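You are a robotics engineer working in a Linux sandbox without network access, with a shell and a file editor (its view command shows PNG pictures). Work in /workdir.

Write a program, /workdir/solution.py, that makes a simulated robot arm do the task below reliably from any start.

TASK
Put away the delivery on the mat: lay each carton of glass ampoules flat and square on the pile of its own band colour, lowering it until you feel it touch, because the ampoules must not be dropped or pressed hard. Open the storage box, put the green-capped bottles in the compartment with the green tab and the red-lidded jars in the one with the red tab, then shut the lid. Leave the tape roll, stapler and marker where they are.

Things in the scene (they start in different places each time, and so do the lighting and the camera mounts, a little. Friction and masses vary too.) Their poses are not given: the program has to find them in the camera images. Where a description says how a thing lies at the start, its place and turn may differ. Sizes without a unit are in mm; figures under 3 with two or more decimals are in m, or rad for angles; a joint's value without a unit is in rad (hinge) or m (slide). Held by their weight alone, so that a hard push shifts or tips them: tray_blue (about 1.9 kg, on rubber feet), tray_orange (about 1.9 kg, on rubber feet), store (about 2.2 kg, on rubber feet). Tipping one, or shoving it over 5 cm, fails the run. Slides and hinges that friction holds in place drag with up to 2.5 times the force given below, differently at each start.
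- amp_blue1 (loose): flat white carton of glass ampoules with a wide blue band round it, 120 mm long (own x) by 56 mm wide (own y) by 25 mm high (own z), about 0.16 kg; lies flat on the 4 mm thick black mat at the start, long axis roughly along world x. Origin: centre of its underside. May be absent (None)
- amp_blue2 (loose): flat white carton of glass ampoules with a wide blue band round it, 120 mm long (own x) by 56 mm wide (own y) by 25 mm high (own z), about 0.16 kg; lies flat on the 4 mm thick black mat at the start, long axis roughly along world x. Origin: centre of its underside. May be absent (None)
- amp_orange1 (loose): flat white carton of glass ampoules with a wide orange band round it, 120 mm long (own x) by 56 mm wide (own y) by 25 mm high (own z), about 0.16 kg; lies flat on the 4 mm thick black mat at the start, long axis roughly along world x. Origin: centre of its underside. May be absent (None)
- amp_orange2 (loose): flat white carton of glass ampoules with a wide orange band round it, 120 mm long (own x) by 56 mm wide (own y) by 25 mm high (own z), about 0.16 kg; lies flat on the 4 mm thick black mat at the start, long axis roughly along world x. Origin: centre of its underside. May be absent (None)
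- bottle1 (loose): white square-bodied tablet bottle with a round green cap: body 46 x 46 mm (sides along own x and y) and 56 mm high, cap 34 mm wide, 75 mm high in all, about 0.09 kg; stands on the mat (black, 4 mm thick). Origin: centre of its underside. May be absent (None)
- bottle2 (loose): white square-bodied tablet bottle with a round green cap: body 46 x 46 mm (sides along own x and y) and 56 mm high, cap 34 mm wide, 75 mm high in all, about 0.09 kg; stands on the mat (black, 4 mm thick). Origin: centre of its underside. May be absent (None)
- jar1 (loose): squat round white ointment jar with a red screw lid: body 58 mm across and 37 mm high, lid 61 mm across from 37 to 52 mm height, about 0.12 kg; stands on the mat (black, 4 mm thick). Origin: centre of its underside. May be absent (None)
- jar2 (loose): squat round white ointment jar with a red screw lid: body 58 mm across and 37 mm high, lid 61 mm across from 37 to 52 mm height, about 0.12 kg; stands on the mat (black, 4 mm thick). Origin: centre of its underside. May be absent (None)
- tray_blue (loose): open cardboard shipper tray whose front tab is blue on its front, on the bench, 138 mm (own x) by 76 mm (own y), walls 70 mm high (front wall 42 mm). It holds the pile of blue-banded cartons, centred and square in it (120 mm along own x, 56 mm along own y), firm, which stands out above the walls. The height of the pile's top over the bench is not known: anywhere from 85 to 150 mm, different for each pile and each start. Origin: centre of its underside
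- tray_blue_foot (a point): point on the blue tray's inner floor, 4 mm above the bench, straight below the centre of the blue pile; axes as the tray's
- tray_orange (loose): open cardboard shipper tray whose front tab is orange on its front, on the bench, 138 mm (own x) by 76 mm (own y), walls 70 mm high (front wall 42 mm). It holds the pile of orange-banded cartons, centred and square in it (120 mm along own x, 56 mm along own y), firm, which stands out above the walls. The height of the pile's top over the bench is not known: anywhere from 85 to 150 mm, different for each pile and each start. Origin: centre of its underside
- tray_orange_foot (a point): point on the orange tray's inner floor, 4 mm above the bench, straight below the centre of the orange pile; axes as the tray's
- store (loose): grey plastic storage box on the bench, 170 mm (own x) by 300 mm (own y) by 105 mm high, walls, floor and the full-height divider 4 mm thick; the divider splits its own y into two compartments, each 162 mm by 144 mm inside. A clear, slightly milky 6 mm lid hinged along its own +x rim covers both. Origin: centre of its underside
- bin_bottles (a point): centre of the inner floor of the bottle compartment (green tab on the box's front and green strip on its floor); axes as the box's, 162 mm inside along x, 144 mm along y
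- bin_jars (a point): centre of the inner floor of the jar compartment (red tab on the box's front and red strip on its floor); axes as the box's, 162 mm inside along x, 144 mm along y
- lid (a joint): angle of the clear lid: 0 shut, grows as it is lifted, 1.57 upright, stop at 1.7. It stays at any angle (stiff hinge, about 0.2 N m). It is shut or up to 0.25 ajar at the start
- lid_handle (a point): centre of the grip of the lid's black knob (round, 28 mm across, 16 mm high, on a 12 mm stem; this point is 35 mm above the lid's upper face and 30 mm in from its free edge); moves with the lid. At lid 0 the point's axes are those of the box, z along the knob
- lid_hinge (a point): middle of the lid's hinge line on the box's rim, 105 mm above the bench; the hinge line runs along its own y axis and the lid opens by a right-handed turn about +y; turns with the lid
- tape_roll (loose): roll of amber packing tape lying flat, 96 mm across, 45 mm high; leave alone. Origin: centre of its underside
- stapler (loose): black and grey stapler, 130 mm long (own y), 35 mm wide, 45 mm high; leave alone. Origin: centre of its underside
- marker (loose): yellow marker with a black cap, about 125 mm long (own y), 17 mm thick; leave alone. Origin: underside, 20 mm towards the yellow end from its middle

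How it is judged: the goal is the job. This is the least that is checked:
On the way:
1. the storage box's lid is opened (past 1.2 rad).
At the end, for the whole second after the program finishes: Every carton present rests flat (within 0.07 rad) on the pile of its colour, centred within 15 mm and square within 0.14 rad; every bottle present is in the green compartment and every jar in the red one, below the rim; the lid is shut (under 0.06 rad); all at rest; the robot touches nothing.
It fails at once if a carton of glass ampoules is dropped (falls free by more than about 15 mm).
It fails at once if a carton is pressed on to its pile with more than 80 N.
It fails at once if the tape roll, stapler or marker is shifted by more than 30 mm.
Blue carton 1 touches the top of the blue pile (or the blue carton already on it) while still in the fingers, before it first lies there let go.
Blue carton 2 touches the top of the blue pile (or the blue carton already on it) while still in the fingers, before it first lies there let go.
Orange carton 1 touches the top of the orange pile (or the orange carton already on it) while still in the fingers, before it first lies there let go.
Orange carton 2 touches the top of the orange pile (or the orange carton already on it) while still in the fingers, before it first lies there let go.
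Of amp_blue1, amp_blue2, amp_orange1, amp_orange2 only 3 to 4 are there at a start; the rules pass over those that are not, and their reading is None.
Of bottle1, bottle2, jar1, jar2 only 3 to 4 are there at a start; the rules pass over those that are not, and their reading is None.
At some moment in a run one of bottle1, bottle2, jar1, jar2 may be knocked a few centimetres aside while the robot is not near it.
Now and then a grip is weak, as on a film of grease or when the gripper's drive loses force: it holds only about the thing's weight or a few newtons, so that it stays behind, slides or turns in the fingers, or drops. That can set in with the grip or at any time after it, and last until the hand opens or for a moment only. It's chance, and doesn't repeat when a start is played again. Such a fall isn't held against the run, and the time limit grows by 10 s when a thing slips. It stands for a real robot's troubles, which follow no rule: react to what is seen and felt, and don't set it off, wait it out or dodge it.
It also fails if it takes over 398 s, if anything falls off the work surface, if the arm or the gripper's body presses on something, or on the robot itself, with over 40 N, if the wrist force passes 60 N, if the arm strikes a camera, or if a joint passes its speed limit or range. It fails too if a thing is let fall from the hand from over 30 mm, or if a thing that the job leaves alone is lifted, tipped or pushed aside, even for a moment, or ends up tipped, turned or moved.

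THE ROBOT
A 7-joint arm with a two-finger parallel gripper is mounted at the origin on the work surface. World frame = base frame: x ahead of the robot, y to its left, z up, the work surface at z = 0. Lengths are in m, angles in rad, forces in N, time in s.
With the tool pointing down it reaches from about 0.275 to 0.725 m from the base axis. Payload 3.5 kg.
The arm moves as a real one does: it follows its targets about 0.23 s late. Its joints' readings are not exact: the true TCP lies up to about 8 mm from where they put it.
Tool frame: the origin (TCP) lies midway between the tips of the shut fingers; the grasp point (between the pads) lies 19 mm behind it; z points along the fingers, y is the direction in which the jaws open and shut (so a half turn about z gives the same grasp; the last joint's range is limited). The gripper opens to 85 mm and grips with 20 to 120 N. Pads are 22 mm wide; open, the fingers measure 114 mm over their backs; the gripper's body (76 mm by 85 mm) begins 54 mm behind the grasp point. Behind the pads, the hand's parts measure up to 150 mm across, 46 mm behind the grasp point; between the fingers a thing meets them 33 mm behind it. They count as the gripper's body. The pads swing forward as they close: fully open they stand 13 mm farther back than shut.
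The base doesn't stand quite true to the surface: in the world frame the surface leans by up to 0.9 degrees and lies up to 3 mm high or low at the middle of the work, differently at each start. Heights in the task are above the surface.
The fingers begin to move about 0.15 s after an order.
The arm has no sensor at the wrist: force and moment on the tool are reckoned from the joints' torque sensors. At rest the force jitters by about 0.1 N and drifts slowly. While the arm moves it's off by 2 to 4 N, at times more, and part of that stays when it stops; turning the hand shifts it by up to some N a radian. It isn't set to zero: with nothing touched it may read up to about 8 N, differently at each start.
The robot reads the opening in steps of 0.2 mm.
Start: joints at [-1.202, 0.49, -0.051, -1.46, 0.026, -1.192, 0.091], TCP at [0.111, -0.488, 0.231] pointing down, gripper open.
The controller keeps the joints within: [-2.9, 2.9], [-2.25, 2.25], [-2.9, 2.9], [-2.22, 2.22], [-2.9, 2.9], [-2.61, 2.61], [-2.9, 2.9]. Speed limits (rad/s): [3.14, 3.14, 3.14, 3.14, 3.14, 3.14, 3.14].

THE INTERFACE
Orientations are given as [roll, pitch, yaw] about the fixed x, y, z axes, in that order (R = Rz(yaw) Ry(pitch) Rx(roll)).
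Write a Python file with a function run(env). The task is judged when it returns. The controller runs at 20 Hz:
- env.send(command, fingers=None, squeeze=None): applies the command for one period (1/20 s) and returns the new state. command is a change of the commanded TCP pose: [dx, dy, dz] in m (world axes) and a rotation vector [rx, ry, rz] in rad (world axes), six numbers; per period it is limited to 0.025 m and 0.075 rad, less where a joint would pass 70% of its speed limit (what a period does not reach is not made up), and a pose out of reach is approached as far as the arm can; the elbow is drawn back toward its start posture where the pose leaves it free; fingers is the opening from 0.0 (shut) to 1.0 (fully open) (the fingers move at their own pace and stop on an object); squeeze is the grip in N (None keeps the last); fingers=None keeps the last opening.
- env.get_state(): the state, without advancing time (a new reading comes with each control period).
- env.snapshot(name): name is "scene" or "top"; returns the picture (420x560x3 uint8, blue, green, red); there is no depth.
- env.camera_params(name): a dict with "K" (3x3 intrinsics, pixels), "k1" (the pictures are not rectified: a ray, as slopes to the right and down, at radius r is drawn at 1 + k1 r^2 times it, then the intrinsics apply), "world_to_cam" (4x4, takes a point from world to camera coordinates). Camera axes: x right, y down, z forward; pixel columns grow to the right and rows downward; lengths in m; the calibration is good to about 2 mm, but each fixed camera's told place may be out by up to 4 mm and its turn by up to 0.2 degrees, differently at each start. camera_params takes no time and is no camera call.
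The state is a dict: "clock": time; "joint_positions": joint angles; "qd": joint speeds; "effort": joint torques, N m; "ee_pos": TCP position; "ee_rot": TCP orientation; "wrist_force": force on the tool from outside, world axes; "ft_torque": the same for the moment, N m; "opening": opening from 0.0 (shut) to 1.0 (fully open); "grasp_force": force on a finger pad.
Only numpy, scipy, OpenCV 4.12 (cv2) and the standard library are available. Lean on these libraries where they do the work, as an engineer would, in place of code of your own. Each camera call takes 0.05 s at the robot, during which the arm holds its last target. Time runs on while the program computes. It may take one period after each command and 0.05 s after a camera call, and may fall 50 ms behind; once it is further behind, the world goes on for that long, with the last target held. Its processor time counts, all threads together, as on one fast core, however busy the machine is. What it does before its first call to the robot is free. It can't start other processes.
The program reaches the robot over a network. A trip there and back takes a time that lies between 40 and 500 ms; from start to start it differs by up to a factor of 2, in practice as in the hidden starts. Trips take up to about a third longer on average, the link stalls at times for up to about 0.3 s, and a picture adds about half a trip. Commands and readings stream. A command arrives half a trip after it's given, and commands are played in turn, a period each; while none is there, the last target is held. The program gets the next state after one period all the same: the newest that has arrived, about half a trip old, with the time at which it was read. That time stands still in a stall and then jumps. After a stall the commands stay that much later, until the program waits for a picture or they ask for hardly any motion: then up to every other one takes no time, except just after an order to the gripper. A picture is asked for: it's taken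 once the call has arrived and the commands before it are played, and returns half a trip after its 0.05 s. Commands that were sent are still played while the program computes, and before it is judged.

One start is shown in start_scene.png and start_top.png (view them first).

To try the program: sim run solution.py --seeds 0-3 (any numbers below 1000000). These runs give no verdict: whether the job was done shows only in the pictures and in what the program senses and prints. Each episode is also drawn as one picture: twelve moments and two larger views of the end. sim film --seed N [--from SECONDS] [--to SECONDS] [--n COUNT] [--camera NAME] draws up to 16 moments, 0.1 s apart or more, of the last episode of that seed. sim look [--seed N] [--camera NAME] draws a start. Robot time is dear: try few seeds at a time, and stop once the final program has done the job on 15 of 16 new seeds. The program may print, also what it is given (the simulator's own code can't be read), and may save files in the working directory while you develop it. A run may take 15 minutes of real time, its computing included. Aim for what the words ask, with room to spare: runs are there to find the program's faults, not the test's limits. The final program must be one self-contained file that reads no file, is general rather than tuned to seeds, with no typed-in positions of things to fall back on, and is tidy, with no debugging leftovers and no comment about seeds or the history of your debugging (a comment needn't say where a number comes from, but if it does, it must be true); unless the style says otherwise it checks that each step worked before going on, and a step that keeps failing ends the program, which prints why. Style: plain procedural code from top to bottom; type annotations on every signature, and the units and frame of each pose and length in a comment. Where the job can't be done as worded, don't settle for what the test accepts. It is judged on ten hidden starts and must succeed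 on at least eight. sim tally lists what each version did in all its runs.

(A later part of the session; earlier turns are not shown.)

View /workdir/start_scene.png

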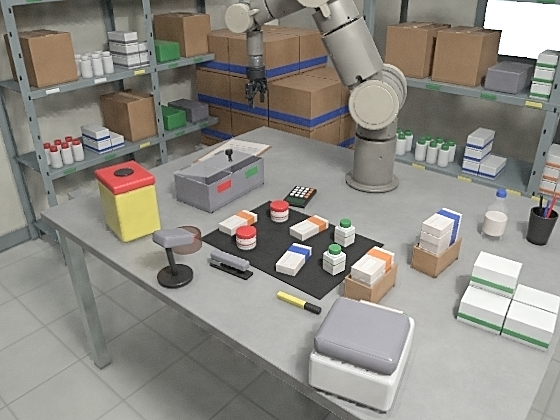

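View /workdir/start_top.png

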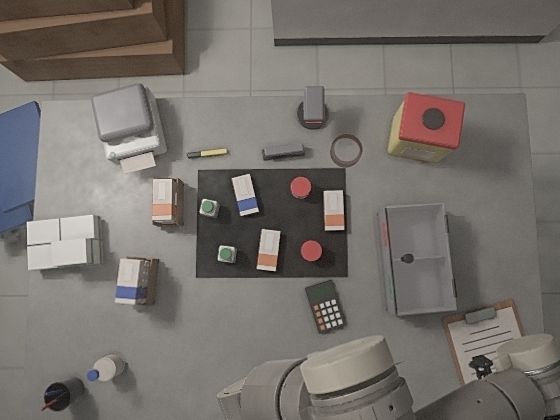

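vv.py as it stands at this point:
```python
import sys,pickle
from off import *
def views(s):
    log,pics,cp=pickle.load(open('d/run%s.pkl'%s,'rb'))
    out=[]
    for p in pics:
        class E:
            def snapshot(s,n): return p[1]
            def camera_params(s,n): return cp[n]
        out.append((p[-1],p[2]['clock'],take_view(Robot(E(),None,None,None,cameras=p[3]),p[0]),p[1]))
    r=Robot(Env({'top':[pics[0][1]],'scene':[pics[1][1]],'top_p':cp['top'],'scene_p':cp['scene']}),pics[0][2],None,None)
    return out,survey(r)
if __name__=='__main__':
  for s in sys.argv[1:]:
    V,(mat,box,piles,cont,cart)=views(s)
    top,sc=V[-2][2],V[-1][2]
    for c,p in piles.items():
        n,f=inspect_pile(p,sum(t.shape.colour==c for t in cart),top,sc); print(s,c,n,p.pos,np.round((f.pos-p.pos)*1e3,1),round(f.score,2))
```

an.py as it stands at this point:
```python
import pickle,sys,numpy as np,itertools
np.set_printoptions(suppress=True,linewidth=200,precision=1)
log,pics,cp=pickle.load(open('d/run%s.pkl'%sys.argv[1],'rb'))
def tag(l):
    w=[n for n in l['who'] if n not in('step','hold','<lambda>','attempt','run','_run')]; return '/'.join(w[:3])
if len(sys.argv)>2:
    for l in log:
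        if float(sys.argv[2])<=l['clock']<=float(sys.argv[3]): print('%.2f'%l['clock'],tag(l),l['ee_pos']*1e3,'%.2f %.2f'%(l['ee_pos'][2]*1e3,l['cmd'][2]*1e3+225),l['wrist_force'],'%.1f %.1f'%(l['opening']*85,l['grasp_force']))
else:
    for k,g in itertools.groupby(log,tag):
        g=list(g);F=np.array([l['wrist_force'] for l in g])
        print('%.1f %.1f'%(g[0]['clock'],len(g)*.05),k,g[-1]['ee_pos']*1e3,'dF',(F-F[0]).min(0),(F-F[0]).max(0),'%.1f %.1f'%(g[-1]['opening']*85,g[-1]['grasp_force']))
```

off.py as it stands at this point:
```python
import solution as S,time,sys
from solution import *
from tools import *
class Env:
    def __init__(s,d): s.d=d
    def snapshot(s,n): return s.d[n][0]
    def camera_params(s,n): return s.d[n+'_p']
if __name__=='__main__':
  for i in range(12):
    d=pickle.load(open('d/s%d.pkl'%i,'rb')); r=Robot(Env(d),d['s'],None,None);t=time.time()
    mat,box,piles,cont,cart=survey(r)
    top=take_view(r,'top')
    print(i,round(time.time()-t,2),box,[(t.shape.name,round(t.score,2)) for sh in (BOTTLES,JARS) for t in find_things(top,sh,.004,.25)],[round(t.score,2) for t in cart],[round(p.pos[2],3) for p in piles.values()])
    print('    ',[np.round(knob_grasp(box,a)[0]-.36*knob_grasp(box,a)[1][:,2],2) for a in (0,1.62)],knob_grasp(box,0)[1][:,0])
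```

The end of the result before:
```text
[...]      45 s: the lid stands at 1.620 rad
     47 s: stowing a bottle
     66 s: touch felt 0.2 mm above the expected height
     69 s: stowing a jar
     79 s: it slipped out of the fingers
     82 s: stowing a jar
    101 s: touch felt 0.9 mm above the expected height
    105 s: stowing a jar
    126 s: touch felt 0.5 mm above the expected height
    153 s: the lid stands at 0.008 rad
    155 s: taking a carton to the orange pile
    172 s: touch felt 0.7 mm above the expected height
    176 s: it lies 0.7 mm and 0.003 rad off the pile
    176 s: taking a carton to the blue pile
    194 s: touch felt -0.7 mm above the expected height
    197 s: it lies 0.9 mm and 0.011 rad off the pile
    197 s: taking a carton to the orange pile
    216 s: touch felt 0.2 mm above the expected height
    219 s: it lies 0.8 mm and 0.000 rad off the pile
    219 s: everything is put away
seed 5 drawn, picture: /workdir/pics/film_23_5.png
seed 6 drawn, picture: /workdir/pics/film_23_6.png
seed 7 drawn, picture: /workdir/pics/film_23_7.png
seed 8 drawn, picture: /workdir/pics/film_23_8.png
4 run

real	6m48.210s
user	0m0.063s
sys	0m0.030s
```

```bash
cd /workdir; cat > sh.py <<'E'
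from vv import *
s=sys.argv[1];t0,t1=map(float,sys.argv[2:4])
V,(mat,box,piles,cont,cart)=views(s)
L=[v for v in V if v[0]=='look' and t0<=v[1]<=t1];rows=[]
for a,b in zip(L[::2],L[1::2]):
    th=find_containers(a[2])+find_cartons(a[2],list(piles.values()))
    print(round(a[1]),[(t.shape.name,t.pos.round(3).tolist(),round(t.yaw,2),round(t.score,2)) for t in th])
    P=[parts_of(t) for t in th]
    rows.append(np.hstack([draw(S,a[3],a[2],P,(110,150,470,320),3),draw(S,b[3],b[2],[],(150,140,470,310),3)]))
cv2.imwrite('d/a.png',np.vstack(rows[:4]))
E
python3 sh.py 6 46 158; python3 an.py 6 | awk '$1>68 && $1<108'; python3 an.py 7 | awk '$1>120 && $1<143'
```

View /workdir/d/a.png

```text
46 [('lying bottle', [0.679, 0.143, 0.004], np.float64(1.23), 0.56), ('bottle', [0.468, -0.126, 0.004], np.float64(0.45), 0.38), ('jar', [0.574, 0.183, 0.004], np.float64(-0.13), 0.68), ('jar', [0.45, 0.075, 0.004], np.float64(0.81), 0.67), ('jar', [0.494, -0.331, 0.004], np.float64(-0.18), 0.54), ('carton', [0.602, -0.147, 0.004], np.float64(6.18), 0.41), ('carton', [0.617, -0.048, 0.004], np.float64(0.02), 0.43)]
48 [('lying bottle', [0.678, 0.143, 0.004], np.float64(1.24), 0.56), ('bottle', [0.468, -0.126, 0.004], np.float64(0.44), 0.37), ('jar', [0.574, 0.183, 0.004], np.float64(0.3), 0.68), ('jar', [0.45, 0.076, 0.004], np.float64(0.87), 0.67), ('jar', [0.491, -0.332, 0.004], np.float64(-0.14), 0.53), ('carton', [0.602, -0.147, 0.004], np.float64(6.18), 0.41), ('carton', [0.617, -0.048, 0.004], np.float64(0.02), 0.43)]
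70 [('lying bottle', [0.678, 0.143, 0.004], np.float64(1.25), 0.56), ('jar', [0.576, 0.185, 0.004], np.float64(-0.08), 0.67), ('jar', [0.451, 0.076, 0.004], np.float64(-0.04), 0.67), ('jar', [0.492, -0.333, 0.004], np.float64(0.02), 0.52), ('carton', [0.602, -0.147, 0.004], np.float64(6.18), 0.4), ('carton', [0.468, -0.033, 0.004], np.float64(-0.07), 0.35), ('carton', [0.617, -0.048, 0.004], np.float64(0.03), 0.43)]
110 [('jar', [0.574, 0.182, 0.004], np.float64(-0.12), 0.68), ('jar', [0.45, 0.075, 0.004], np.float64(0.81), 0.66), ('jar', [0.499, -0.307, 0.004], np.float64(0.1), 0.5), ('carton', [0.602, -0.147, 0.004], np.float64(6.18), 0.4), ('carton', [0.468, -0.033, 0.004], np.float64(-0.07), 0.36), ('carton', [0.617, -0.048, 0.004], np.float64(0.03), 0.43)]
134 [('jar', [0.572, 0.181, 0.004], np.float64(-0.31), 0.68), ('jar', [0.481, -0.33, 0.004], np.float64(-0.17), 0.54), ('carton', [0.602, -0.147, 0.004], np.float64(6.18), 0.41), ('carton', [0.468, -0.033, 0.004], np.float64(-0.07), 0.36), ('carton', [0.617, -0.048, 0.004], np.float64(0.03), 0.43)]
68.3 0.2 look/fill_box [ 152.7 -431.5  327.7] dF [-0.2  0.  -1. ] [1.4 2.6 0. ] 44.9 0.0
70.5 0.1 order_fingers/pick/stow [ 125.2 -438.9  326.4] dF [0. 0. 0.] [0. 0. 0.] 44.9 0.0
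70.5 4.3 follow/move/arrive [642.6 135.1 246.3] dF [-4.1 -5.7 -2.2] [0.5 1.3 2.5] 70.0 0.0
74.9 0.9 settle/arrive/pick [684.5 143.  144.7] dF [-1.  -1.1 -3.1] [2.7 1.3 0.6] 70.0 0.0
76.2 1.2 follow/move/arrive [684.  143.4  97.6] dF [-0.4 -3.3 -0.6] [2.4 1.  2.8] 70.0 0.0
77.4 0.6 settle/arrive/pick [683.7 143.4  68.4] dF [-2.4 -0.6 -0.9] [1.3 0.6 3.5] 70.0 0.0
78.0 5.4 feel_down/pick/stow [683.7 143.5  38.7] dF [-3.  -3.  -2.2] [1.7 2.3 1.9] 70.0 0.0
83.3 0.1 order_fingers/grip/pick [683.7 143.5  38.4] dF [0. 0. 0.] [0. 0. 0.] 70.0 0.0
83.4 0.8 grip/pick/stow [683.7 143.5  36. ] dF [-0.6 -3.  -3.2] [1.4 0.  8.1] 45.6 21.1
84.2 3.5 follow/move/arrive [ 360.8 -261.1  161. ] dF [-4.1 -1.4 -6.5] [1.6 6.5 0.5] 45.6 20.8
87.7 0.8 settle/arrive/deliver [ 351.4 -349.7  159.2] dF [-0.1 -2.1 -3.6] [4.  1.5 0.7] 45.6 20.9
88.5 1.1 follow/move/arrive [ 357.  -353.5  106.6] dF [-2.8 -2.6 -1.3] [15.   0.4 16. ] 45.3 25.6
89.6 1.7 settle/arrive/set_down [ 353.2 -350.8   54.7] dF [ -9.7  -0.6 -14.3] [ 8.8  2.1 13.5] 45.3 30.4
91.2 0.2 follow/move/arrive [ 353.2 -350.8   54.7] dF [ 0.   0.  -0.1] [0.  0.1 0. ] 45.3 30.4
91.4 0.6 settle/arrive/set_down [ 351.8 -350.7   55.7] dF [-0.  -0.9 -5.8] [1.4 0.  0.2] 45.3 30.1
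91.9 13.4 feel_down/set_down/deliver [ 350.5 -351.5   38.5] dF [-4.8 -0.7 -0.5] [0.4 3.6 7.6] 45.3 30.5
105.2 0.1 order_fingers/open_fingers/withdraw [ 350.5 -351.5   38.3] dF [0. 0. 0.] [0. 0. 0.] 45.3 30.5
105.3 0.6 open_fingers/withdraw/set_down [ 347.6 -350.8   36.2] dF [-9.2 -2.1 -2.3] [0.  1.6 6.9] 57.6 0.0
105.9 0.6 follow/move/withdraw [ 346.3 -349.5   37.5] dF [-0.6 -0.7 -1.9] [2.4 1.5 0. ] 57.6 0.0
106.5 2.1 follow/move/look [ 222.  -401.9  328.7] dF [-1.3 -1.7 -0.4] [3.8 2.6 4.5] 57.6 0.0
121.7 0.5 settle/arrive/pick [456.4 203.7  42.9] dF [-0.5 -3.  -2.4] [1.7 0.6 1.4] 84.9 0.0
122.2 0.1 order_fingers/grip/pick [456.1 203.6  42.4] dF [0. 0. 0.] [0. 0. 0.] 84.9 0.0
122.2 0.8 grip/pick/stow [457.6 204.2  43.1] dF [-4.6 -4.   0. ] [ 0.   0.8 18.8] 59.7 22.3
123.0 2.9 follow/move/arrive [ 520.1 -249.1  160.1] dF [-5.1  0.  -8.7] [1.4 7.  0. ] 59.7 22.1
125.8 0.8 settle/arrive/deliver [ 512.6 -352.4  158.5] dF [-1.2 -2.1 -0.8] [1.6 1.8 1.8] 59.7 22.1
126.6 1.1 follow/move/arrive [ 512.5 -354.   113.4] dF [-0.4 -2.7 -2.4] [2.3 0.  2. ] 59.7 22.1
127.7 0.7 settle/arrive/set_down [ 513.3 -352.9   56.7] dF [-1.7 -2.9 -1.6] [2.8 0.7 0.9] 59.7 22.1
128.4 12.2 feel_down/set_down/deliver [ 512.9 -352.2   28. ] dF [-2.6 -4.2 -2.4] [2.3 1.4 5.5] 59.7 28.9
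140.6 0.1 order_fingers/open_fingers/withdraw [ 512.9 -352.2   28. ] dF [0. 0. 0.] [0. 0. 0.] 59.7 28.9
140.6 0.6 open_fingers/withdraw/set_down [ 513.6 -352.2   26.5] dF [-2.6  0.  -4.4] [0.  1.1 0. ] 71.7 0.0
141.2 0.6 follow/move/withdraw [ 511.4 -351.    27.6] dF [-0.8 -2.7 -0.2] [1.3 0.2 1. ] 71.7 0.0
141.8 2.5 follow/move/look [ 207.9 -424.6  318.6] dF [-1.8  0.  -1.8] [3.3 4.9 2.8] 71.7 0.0
```

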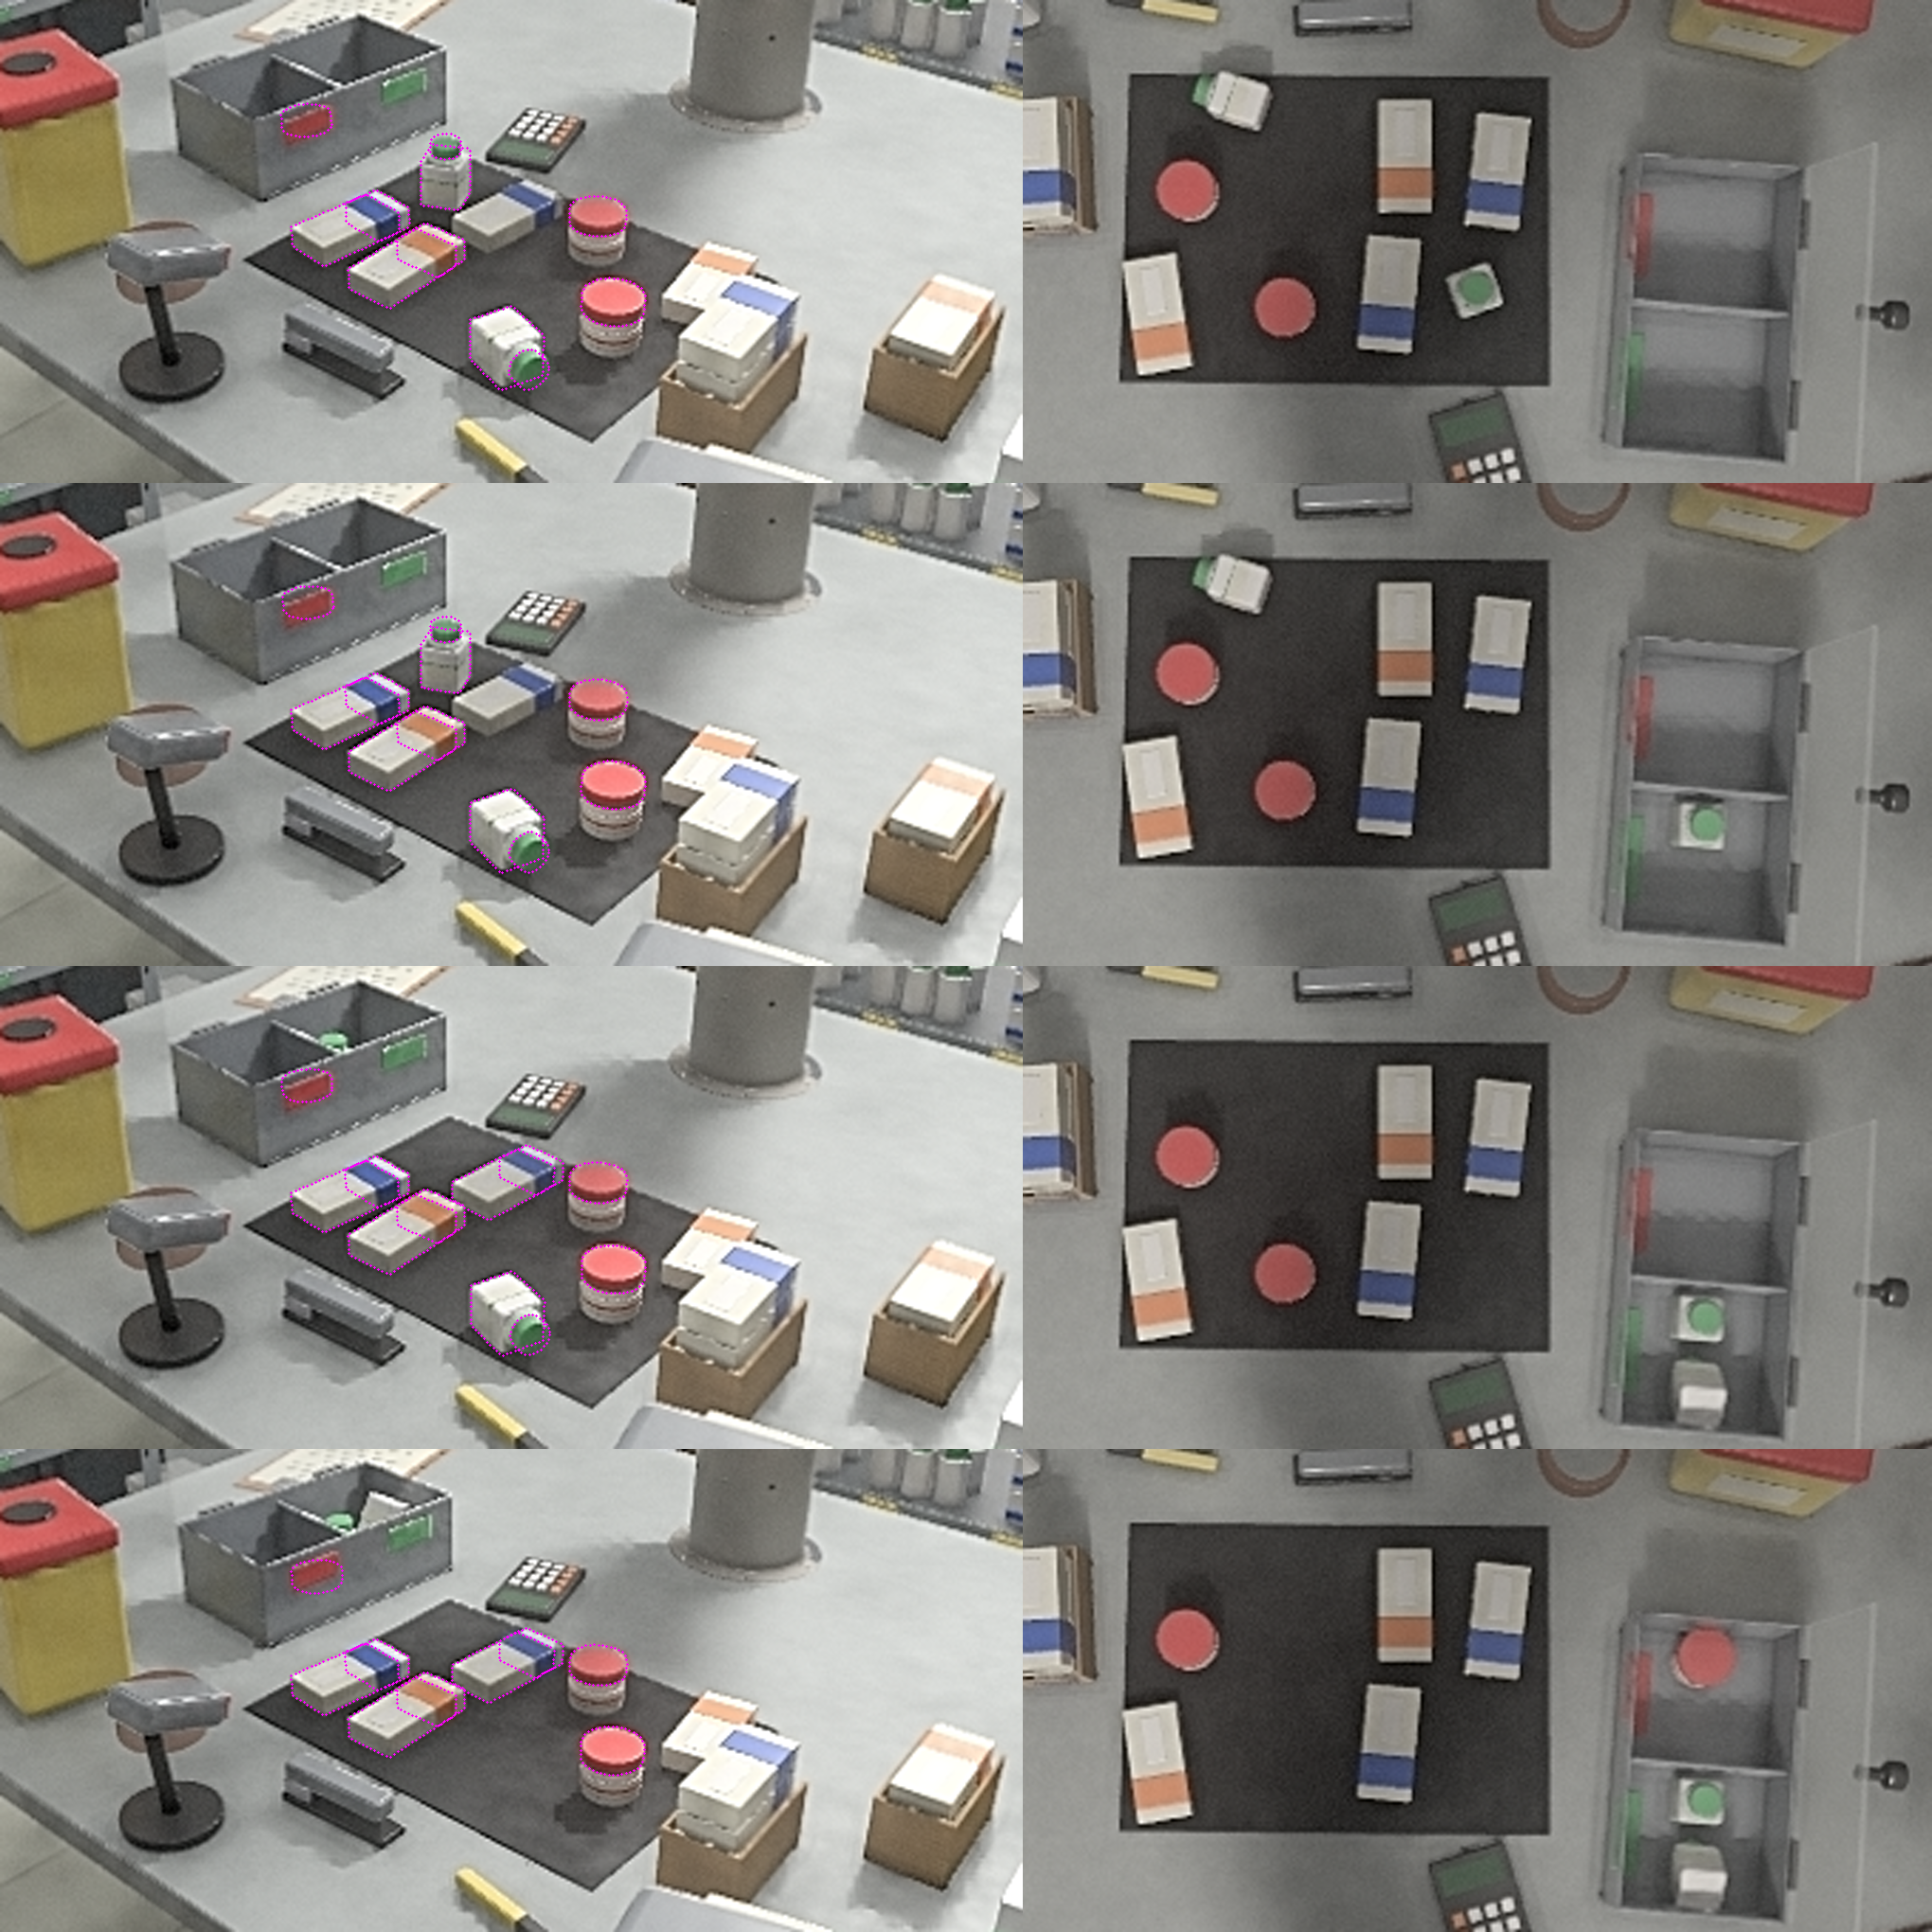

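```bash
cd /workdir; cat > cal.py <<'E'
from vv import *
R=[]
for s in sys.argv[1:]:
    log,pics,cp=pickle.load(open('d/run%s.pkl'%s,'rb'));V,(mat,box,piles,cont,cart)=views(s)
    sg=[(p,v) for p,v in zip(pics,V) if p[-1]=='sight_hand'][-2:];A=sg[0][0][4];Lv=sg[0][0][5]
    D=[]
    for p,v in sg:
        told=np.linalg.solve(A,np.r_[p[2]['ee_pos'],1])[:3];rot=Lv.T@Rotation.from_euler('xyz',p[2]['ee_rot']).as_matrix();top=v[2]
        m=lambda x,v:placed(FINGERTIPS,rot,np.r_[x,told[2]])
        sh=match(top,m(told[:2],top),8)[1];seen=refine(m,unproject(top,project(top,told)+sh,told[2])[:2],[.01,.01],[top]);D.append((told,seen-told[:2]))
    rel=[];g=None
    for l in log:
        if l['k'] and 'grip' in l['who'] and 'pick' in l['who']: g=l
        if l['k'] and 'set_down' in l['who']: rel.append((g,l))
    obs=[]
    for g,l in rel:
        top=[v for v in V if v[0]=='look' and v[1]>l['clock']][0][2];top0=[v for v in V if v[0]=='look' and v[2].name=='top' and v[1]<g['clock']][-1][2]
        p=np.linalg.solve(A,np.r_[l['ee_pos'],1])[:3];pg=np.linalg.solve(A,np.r_[g['ee_pos'],1])[:3]
        if p[1]<-.2: th=find_containers(top)
        elif p[1]>.3: th=[t for c in PILES for t in find_things(top,[PILES[c]],p[2]+.022)]
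        else: continue
        t=min(th,key=lambda t:np.linalg.norm((t.pos-p)[:2]));t0=min(find_containers(top0)+find_cartons(top0,[]),key=lambda t:np.linalg.norm((t.pos-pg)[:2]))
        if np.linalg.norm((t.pos-p)[:2])<.02: obs.append((p,(t.pos-p)[:2],l['ee_rot'][2],pg,(t0.pos-pg)[:2],g['ee_rot'][2],t.shape.name))
    R.append((s,D,obs))
pickle.dump(R,open('d/cal.pkl','wb'))
E
python3 cal.py 0 1 2 3 4 5 6 7 8; cat > cal2.py <<'E'
import pickle,numpy as np
np.set_printoptions(suppress=True,linewidth=200,precision=1)
R=pickle.load(open('d/cal.pkl','rb'))
def model(D,b,rot,sl):
    (p1,e1),(p2,e2)=D; e1=e1-[0,b];e2=e2+[0,b]
    th=-(e2[0]-e1[0])/(p2[1]-p1[1])
    def f(p):
        a=(p[1]-p1[1])/(p2[1]-p1[1]);y1=e1[1]+rot*th*(p[0]-p1[0]);y2=e2[1]+rot*th*(p[0]-p2[0]); a2=.5+sl*(a-.5)
        return np.array([e1[0]+a*(e2[0]-e1[0]),y1+a2*(y2-y1)])
    return f
for b,rot,sl in [(0,0,1),(0,1,1),(.001,1,1),(.0015,1,1),(.002,1,1),(.003,1,1),(0,1,0),(.002,1,.5),(.001,.5,1),(.001,.7,.5)]:
    E={'box':[],'pile':[]}
    for s,D,obs in R:
        f=model(D,b,rot,sl)
        for p,e,yaw,pg,eg,yg,n in obs:
            u=lambda a:np.array([np.cos(a),np.sin(a)]);j=lambda a:np.array([-np.sin(a),np.cos(a)])
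            E['box' if p[1]<0 else 'pile'].append([(e-f(p))@u(yaw)-(eg-f(pg))@u(yg),(e-f(p))@j(yaw)])
    print(b,rot,sl,[(k,np.mean(v,0)*1e3,np.std(v,0)*1e3,np.abs(v).max(0)*1e3) for k,v in E.items()])
for s,D,obs in R: print(s,[d[1]*1e3 for d in D],[(o[0][:2]*100).round().astype(int).tolist()+[round(float(o[1][1]*1e3),1)] for o in obs])
E
python3 cal2.py
python3 - <<'E'
from off import *
ims=[]
for i in range(12):
    d=pickle.load(open('d/s%d.pkl'%i,'rb')); top=take_view(Robot(Env(d),0,0,0),'top')
    Y=top.image[...,0];bg=cv2.morphologyEx(Y,cv2.MORPH_CLOSE,np.ones((25,25)))
    m=(Y<.75*bg)|(np.linalg.norm(top.image[...,1:],axis=2)>7)
    im=d['top'][0].copy();im[m]=(255,0,255);ims.append(cv2.resize(im[100:350,140:420],None,fx=1.6,fy=1.6))
cv2.imwrite('d/a.png',np.vstack([np.hstack(ims[j:j+4]) for j in (0,4,8)]))
E
```

View /workdir/d/a.png

```text
0 0 1 [('box', array([-0.8,  2.6]), array([1.3, 1.1]), array([3.5, 4.9])), ('pile', array([-0.3,  0.8]), array([1.5, 2.8]), array([3.7, 7. ]))]
0 1 1 [('box', array([-0.7,  1.9]), array([1.2, 0.9]), array([3.2, 3.7])), ('pile', array([-0.4, -1.5]), array([1.5, 3.1]), array([4.3, 6.8]))]
0.001 1 1 [('box', array([-0.7,  0.8]), array([1.2, 0.9]), array([2.7, 2.7])), ('pile', array([-0.4,  0.2]), array([1.5, 3.2]), array([4. , 8.6]))]
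0.0015 1 1 [('box', array([-0.7,  0.3]), array([1.1, 0.9]), array([2.7, 2.2])), ('pile', array([-0.4,  1. ]), array([1.5, 3.2]), array([3.9, 9.6]))]
0.002 1 1 [('box', array([-0.7, -0.2]), array([1.1, 0.9]), array([2.7, 2.1])), ('pile', array([-0.3,  1.9]), array([1.5, 3.2]), array([ 3.7, 10.5]))]
0.003 1 1 [('box', array([-0.7, -1.3]), array([1.2, 0.9]), array([2.9, 3.1])), ('pile', array([-0.3,  3.5]), array([1.5, 3.3]), array([ 3.7, 12.4]))]
0 1 0 [('box', array([-0.7, -0.5]), array([1.2, 1.2]), array([2.7, 3.1])), ('pile', array([-0.3,  1.9]), array([1.4, 2. ]), array([3.4, 7.3]))]
0.002 1 0.5 [('box', array([-0.7, -0.4]), array([1.2, 1. ]), array([2.7, 2.5])), ('pile', array([-0.3,  1.9]), array([1.4, 2.6]), array([3.6, 8.9]))]
0.001 0.5 1 [('box', array([-0.7,  1.2]), array([1.2, 0.9]), array([3.1, 2.8])), ('pile', array([-0.3,  1.3]), array([1.5, 2.9]), array([3.7, 8.8]))]
0.001 0.7 0.5 [('box', array([-0.7,  0.5]), array([1.2, 0.9]), array([2.9, 2.8])), ('pile', array([-0.3,  1.6]), array([1.4, 2.4]), array([3.6, 8. ]))]
0 [array([1.2, 5.4]), array([6.8, 2.7])] [[44, -35, 3.6], [37, -35, 4.3], [58, -35, 5.9], [61, 35, 9.7], [43, 34, 9.0], [61, 35, 10.0]]
1 [array([-5.8, 12.1]), array([1.9, 9.3])] [[43, -34, 10.3], [36, -33, 11.2], [58, -35, 13.2], [51, -34, 12.7], [42, 35, 12.4], [42, 35, 12.3], [60, 36, 14.0], [60, 36, 14.3]]
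2 [array([3.6, 1.1]), array([7.5, 0.7])] [[38, -35, 4.3], [53, -35, 4.3], [46, -35, 3.2], [36, 42, 5.8], [36, 42, 8.3], [59, 42, 8.2], [59, 42, 8.5]]
3 [array([-3.2,  2.6]), array([ 4.8, -0.7])] [[49, -36, -0.5], [42, -36, 0.6], [64, -35, 2.9], [40, 38, 2.6], [60, 36, 3.9], [40, 38, 2.9]]
4 [array([-4.1,  5.7]), array([1.7, 1.4])] [[43, -35, 3.6], [36, -35, 2.7], [58, -34, 4.7], [51, -34, 3.6], [43, 34, 4.9], [59, 34, 6.0], [43, 34, 5.8]]
5 [array([-3.2,  6.8]), array([0.2, 2.7])] [[43, -40, 5.6], [36, -40, 5.1], [57, -41, 5.4], [50, -40, 5.6], [31, 37, 5.2], [49, 42, 6.7], [49, 42, 6.5]]
6 [array([-5. ,  3.7]), array([ 5.5, -1.4])] [[42, -36, 0.9], [56, -37, 2.6], [49, -36, 1.5]]
7 [array([-4.4,  3.7]), array([ 2.8, -1.3])] [[44, -35, 0.1], [37, -34, 1.8], [58, -36, 3.4], [51, -35, 2.5], [42, 36, 3.0], [59, 35, 5.8], [42, 37, 3.7], [59, 35, 5.7]]
8 [array([-1.3,  4.4]), array([4.5, 2.1])] [[42, -35, 3.0], [56, -35, 3.9], [49, -35, 3.2], [61, 33, 5.2], [50, 44, 4.9], [61, 33, 5.1]]
```

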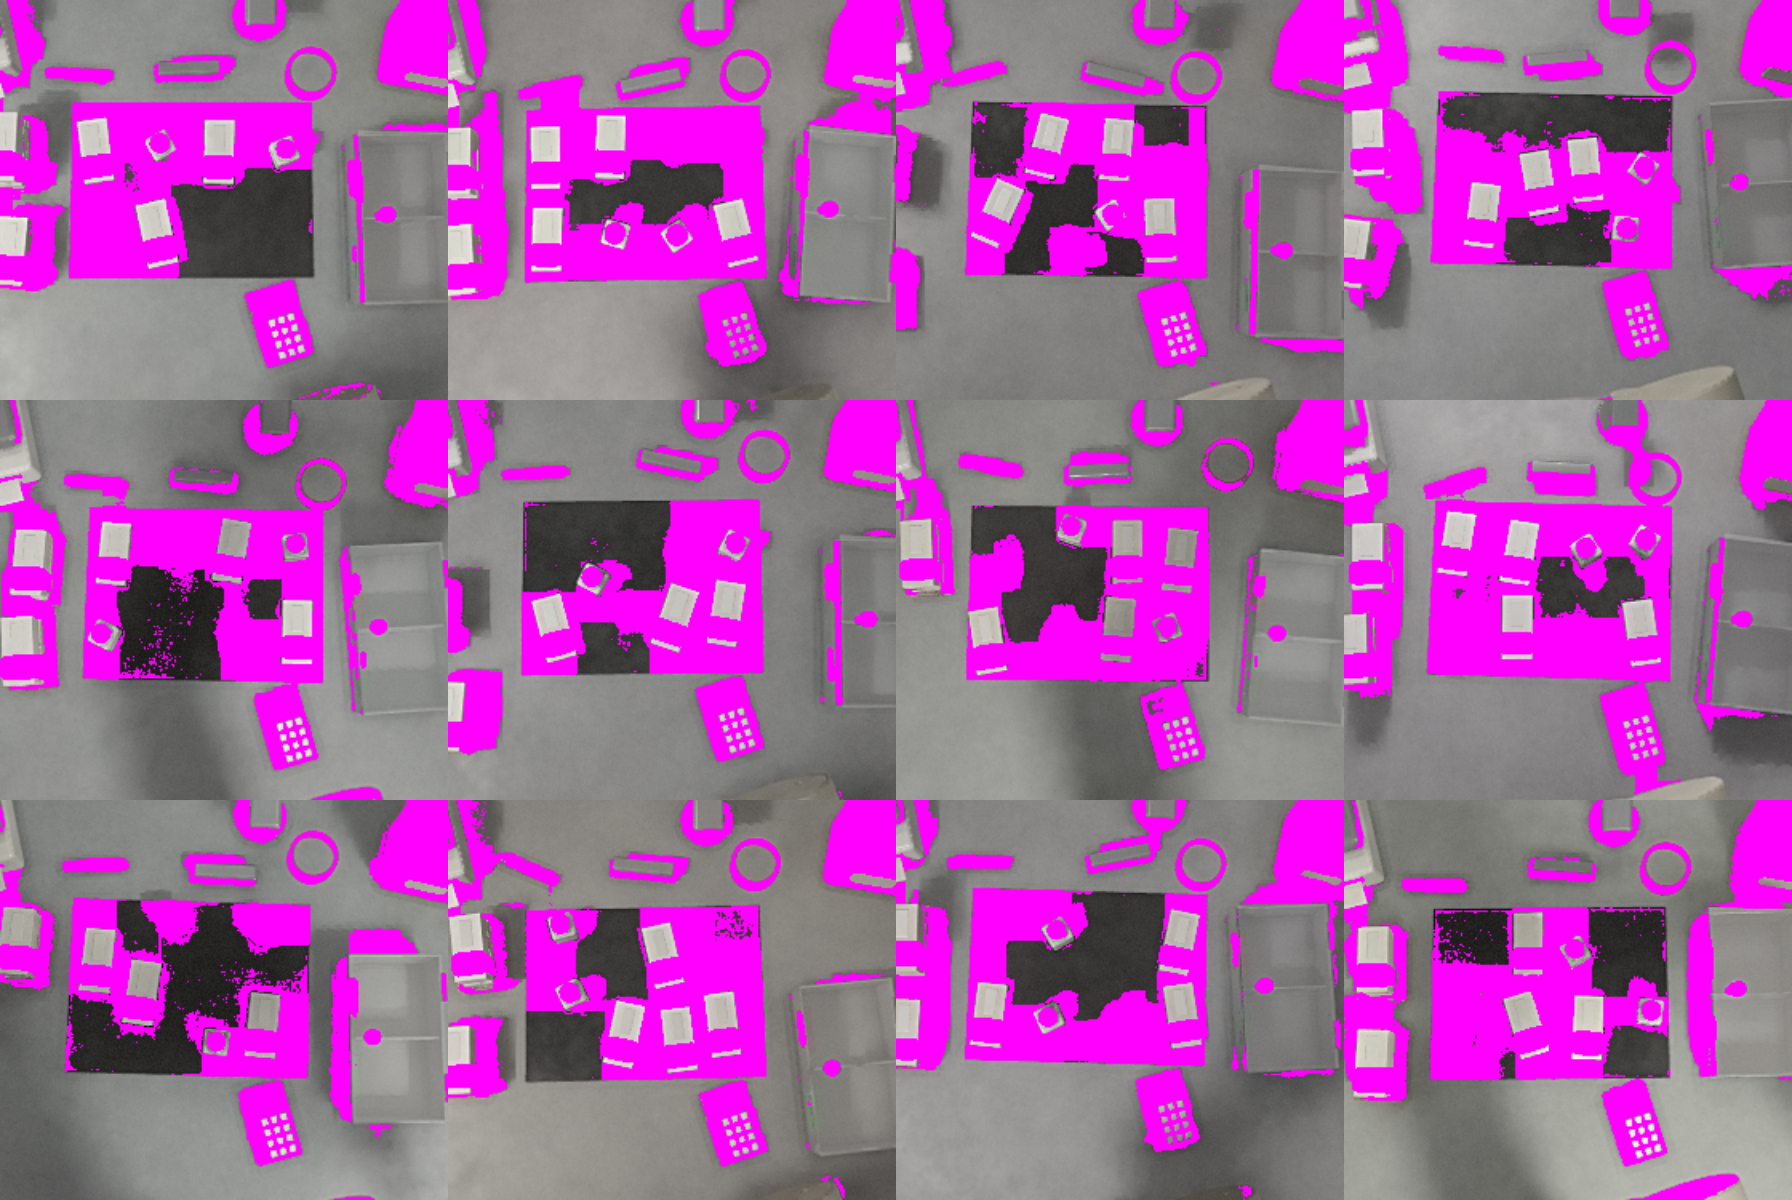

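```bash
cd /workdir; python3 - <<'E'
s=open('cal.py').read()
s=s.replace("m=lambda x,v:placed(FINGERTIPS,rot,np.r_[x,told[2]])","m=lambda x,v:placed([Part(block((-.011,.011),(-.007,.007),(-x[2],0)),DARK)],rot,np.r_[x[:2],told[2]])")
s=s.replace("m(told[:2],top),8)","m(np.r_[told[:2],.028],top),8)").replace("unproject(top,project(top,told)+sh,told[2])[:2],[.01,.01],[top]);D.append((told,seen-told[:2]))","[*unproject(top,project(top,told)+sh,told[2])[:2],.028],[.01,.01,.01],[top],(3,2,1.5));D.append((told,seen[:2]-told[:2]))")
open('cal.py','w').write(s)
E
python3 cal.py 0 1 2 3 4 5 6 7 8; python3 cal2.py; cat > t8.py <<'E'
from vv import *
V,(mat,box,piles,cont,cart)=views(6)
L=[v for v in V if v[0]=='look'];print([(v[2].name,round(v[1])) for v in L][:8])
tops=[v for v in L if v[2].name=='top'];scs=[v for v in L if v[2].name=='scene']
box=fit_box(box,tops[0][2],scs[0][2]);print(box)
th=find_containers([v for v in tops if v[1]>66][0][2]);print([(t.shape.name,t.pos,t.yaw) for t in th])
t0=[t for t in th if 'lying' in t.shape.name][0];yaw=wrap(box.yaw+np.pi/2,np.pi);g=plan_grasp(t0,yaw,0,[]);print(g)
st=[t for t in th if compartment_of(box,t.pos)]
slot,room=plan_slot(box,t0,g,pointing_down(yaw,0),st);print(slot,turn('z',-box.yaw)@(slot-box.pos),room,turn('z',-box.yaw)@(st[0].pos-box.pos))
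a=[v for v in tops if v[1]>66][0]
cv2.imwrite('d/a.png',np.hstack([draw(S,a[3],a[2],[parts_of(t0)],(180,130,260,200),8),draw(S,a[3],a[2],[box_parts(box,a[2]),parts_of(st[0]),parts_of(t0._replace(pos=slot,yaw=t0.yaw+yaw-g.yaw))],(370,240,450,310),8)]))
E
python3 t8.py; sim film --seed 6 --from 88.5 --to 91 --n 6
```

View /workdir/d/a.png

```text
0 0 1 [('box', array([-0.7,  2.6]), array([1.3, 1.1]), array([3.3, 4.6])), ('pile', array([-0.3, -0.8]), array([1.4, 1.1]), array([3.7, 3.2]))]
0 1 1 [('box', array([-0.6,  1.9]), array([1.2, 0.8]), array([3.1, 3.5])), ('pile', array([-0.4, -3.1]), array([1.5, 0.7]), array([4.3, 4.7]))]
0.001 1 1 [('box', array([-0.6,  0.9]), array([1.2, 0.8]), array([2.6, 2.5])), ('pile', array([-0.4, -1.4]), array([1.4, 0.7]), array([4. , 3.1]))]
0.0015 1 1 [('box', array([-0.6,  0.4]), array([1.1, 0.8]), array([2.5, 2. ])), ('pile', array([-0.4, -0.5]), array([1.4, 0.8]), array([3.9, 2.2]))]
0.002 1 1 [('box', array([-0.6, -0.2]), array([1.2, 0.8]), array([2.4, 2.3])), ('pile', array([-0.4,  0.3]), array([1.4, 0.8]), array([3.7, 2.9]))]
0.003 1 1 [('box', array([-0.6, -1.2]), array([1.2, 0.8]), array([2.8, 3.4])), ('pile', array([-0.3,  2. ]), array([1.4, 0.9]), array([3.5, 4.7]))]
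0 1 0 [('box', array([-0.6, -0.9]), array([1.2, 0.9]), array([2.4, 3.1])), ('pile', array([-0.4,  1.3]), array([1.4, 1.1]), array([3.5, 4.5]))]
0.002 1 0.5 [('box', array([-0.6, -0.5]), array([1.2, 0.8]), array([2.3, 2.7])), ('pile', array([-0.4,  0.8]), array([1.4, 0.9]), array([3.6, 3.7]))]
0.001 0.5 1 [('box', array([-0.6,  1.2]), array([1.2, 0.8]), array([2.8, 2.6])), ('pile', array([-0.3, -0.2]), array([1.4, 0.6]), array([3.7, 1.5]))]
0.001 0.7 0.5 [('box', array([-0.6,  0.3]), array([1.2, 0.8]), array([2.6, 1.9])), ('pile', array([-0.3,  0.5]), array([1.4, 0.7]), array([3.6, 2.8]))]
0 [array([1.5, 8.3]), array([7.1, 2.4])] [[44, -35, 3.6], [37, -35, 4.3], [58, -35, 5.9], [61, 35, 9.7], [43, 34, 9.0], [61, 35, 10.0]]
1 [array([-5.9, 12.1]), array([1.1, 9.4])] [[43, -34, 10.3], [36, -33, 11.2], [58, -35, 13.2], [51, -34, 12.7], [42, 35, 12.4], [42, 35, 12.3], [60, 36, 14.0], [60, 36, 14.3]]
2 [array([3.2, 6.5]), array([7.3, 1. ])] [[38, -35, 4.3], [53, -35, 4.3], [46, -35, 3.2], [36, 42, 5.8], [36, 42, 8.3], [59, 42, 8.2], [59, 42, 8.5]]
3 [array([-3.2,  2.7]), array([ 4.8, -0.5])] [[49, -36, -0.5], [42, -36, 0.6], [64, -35, 2.9], [40, 38, 2.6], [60, 36, 3.9], [40, 38, 2.9]]
4 [array([-4.4,  5.6]), array([1.7, 1.5])] [[43, -35, 3.6], [36, -35, 2.7], [58, -34, 4.7], [51, -34, 3.6], [43, 34, 4.9], [59, 34, 6.0], [43, 34, 5.8]]
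5 [array([-3.5,  6.7]), array([-0. ,  2.3])] [[43, -40, 5.6], [36, -40, 5.1], [57, -41, 5.4], [50, -40, 5.6], [31, 37, 5.2], [49, 42, 6.7], [49, 42, 6.5]]
6 [array([-5.1,  3.5]), array([ 5.3, -1.3])] [[42, -36, 0.9], [56, -37, 2.6], [49, -36, 1.5]]
7 [array([-4.8,  3.7]), array([ 2.4, -1.1])] [[44, -35, 0.1], [37, -34, 1.8], [58, -36, 3.4], [51, -35, 2.5], [42, 36, 3.0], [59, 35, 5.8], [42, 37, 3.7], [59, 35, 5.7]]
8 [array([-1.7,  4.5]), array([4.3, 1.5])] [[42, -35, 3.0], [56, -35, 3.9], [49, -35, 3.2], [61, 33, 5.2], [50, 44, 4.9], [61, 33, 5.1]]
[('top', 46), ('scene', 46), ('top', 47), ('scene', 48), ('top', 69), ('scene', 70), ('top', 109), ('scene', 110)]
Box(pos=array([ 0.4574, -0.3591,  0.    ]), yaw=np.float64(-1.641402710106936), lid=np.float64(1.5939345952445798), red_side=1)
[('lying bottle', array([0.6792, 0.1469, 0.004 ]), np.float64(1.2939503334876792)), ('bottle', array([ 0.423 , -0.3553,  0.004 ]), np.float64(-0.06723148318619859)), ('jar', array([0.5769, 0.1851, 0.004 ]), np.float64(-0.5775924340407413)), ('jar', array([0.4543, 0.0796, 0.004 ]), np.float64(-0.2687108817808367))]
Grasp(pose=(array([0.6792, 0.1469, 0.0316]), array([[ 0.2733,  0.9619,  0.    ],
       [ 0.9619, -0.2733, -0.    ],
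       [ 0.    ,  0.    , -1.    ]])), yaw=np.float64(1.2939503334876792), opening=0.07, room=0.1)
[ 0.3556 -0.3519  0.004 ] [-0.    -0.102  0.004] 0.005999982240958557 [-0.0013 -0.0346  0.004 ]
picture: /workdir/pics/part_1_6.png
```

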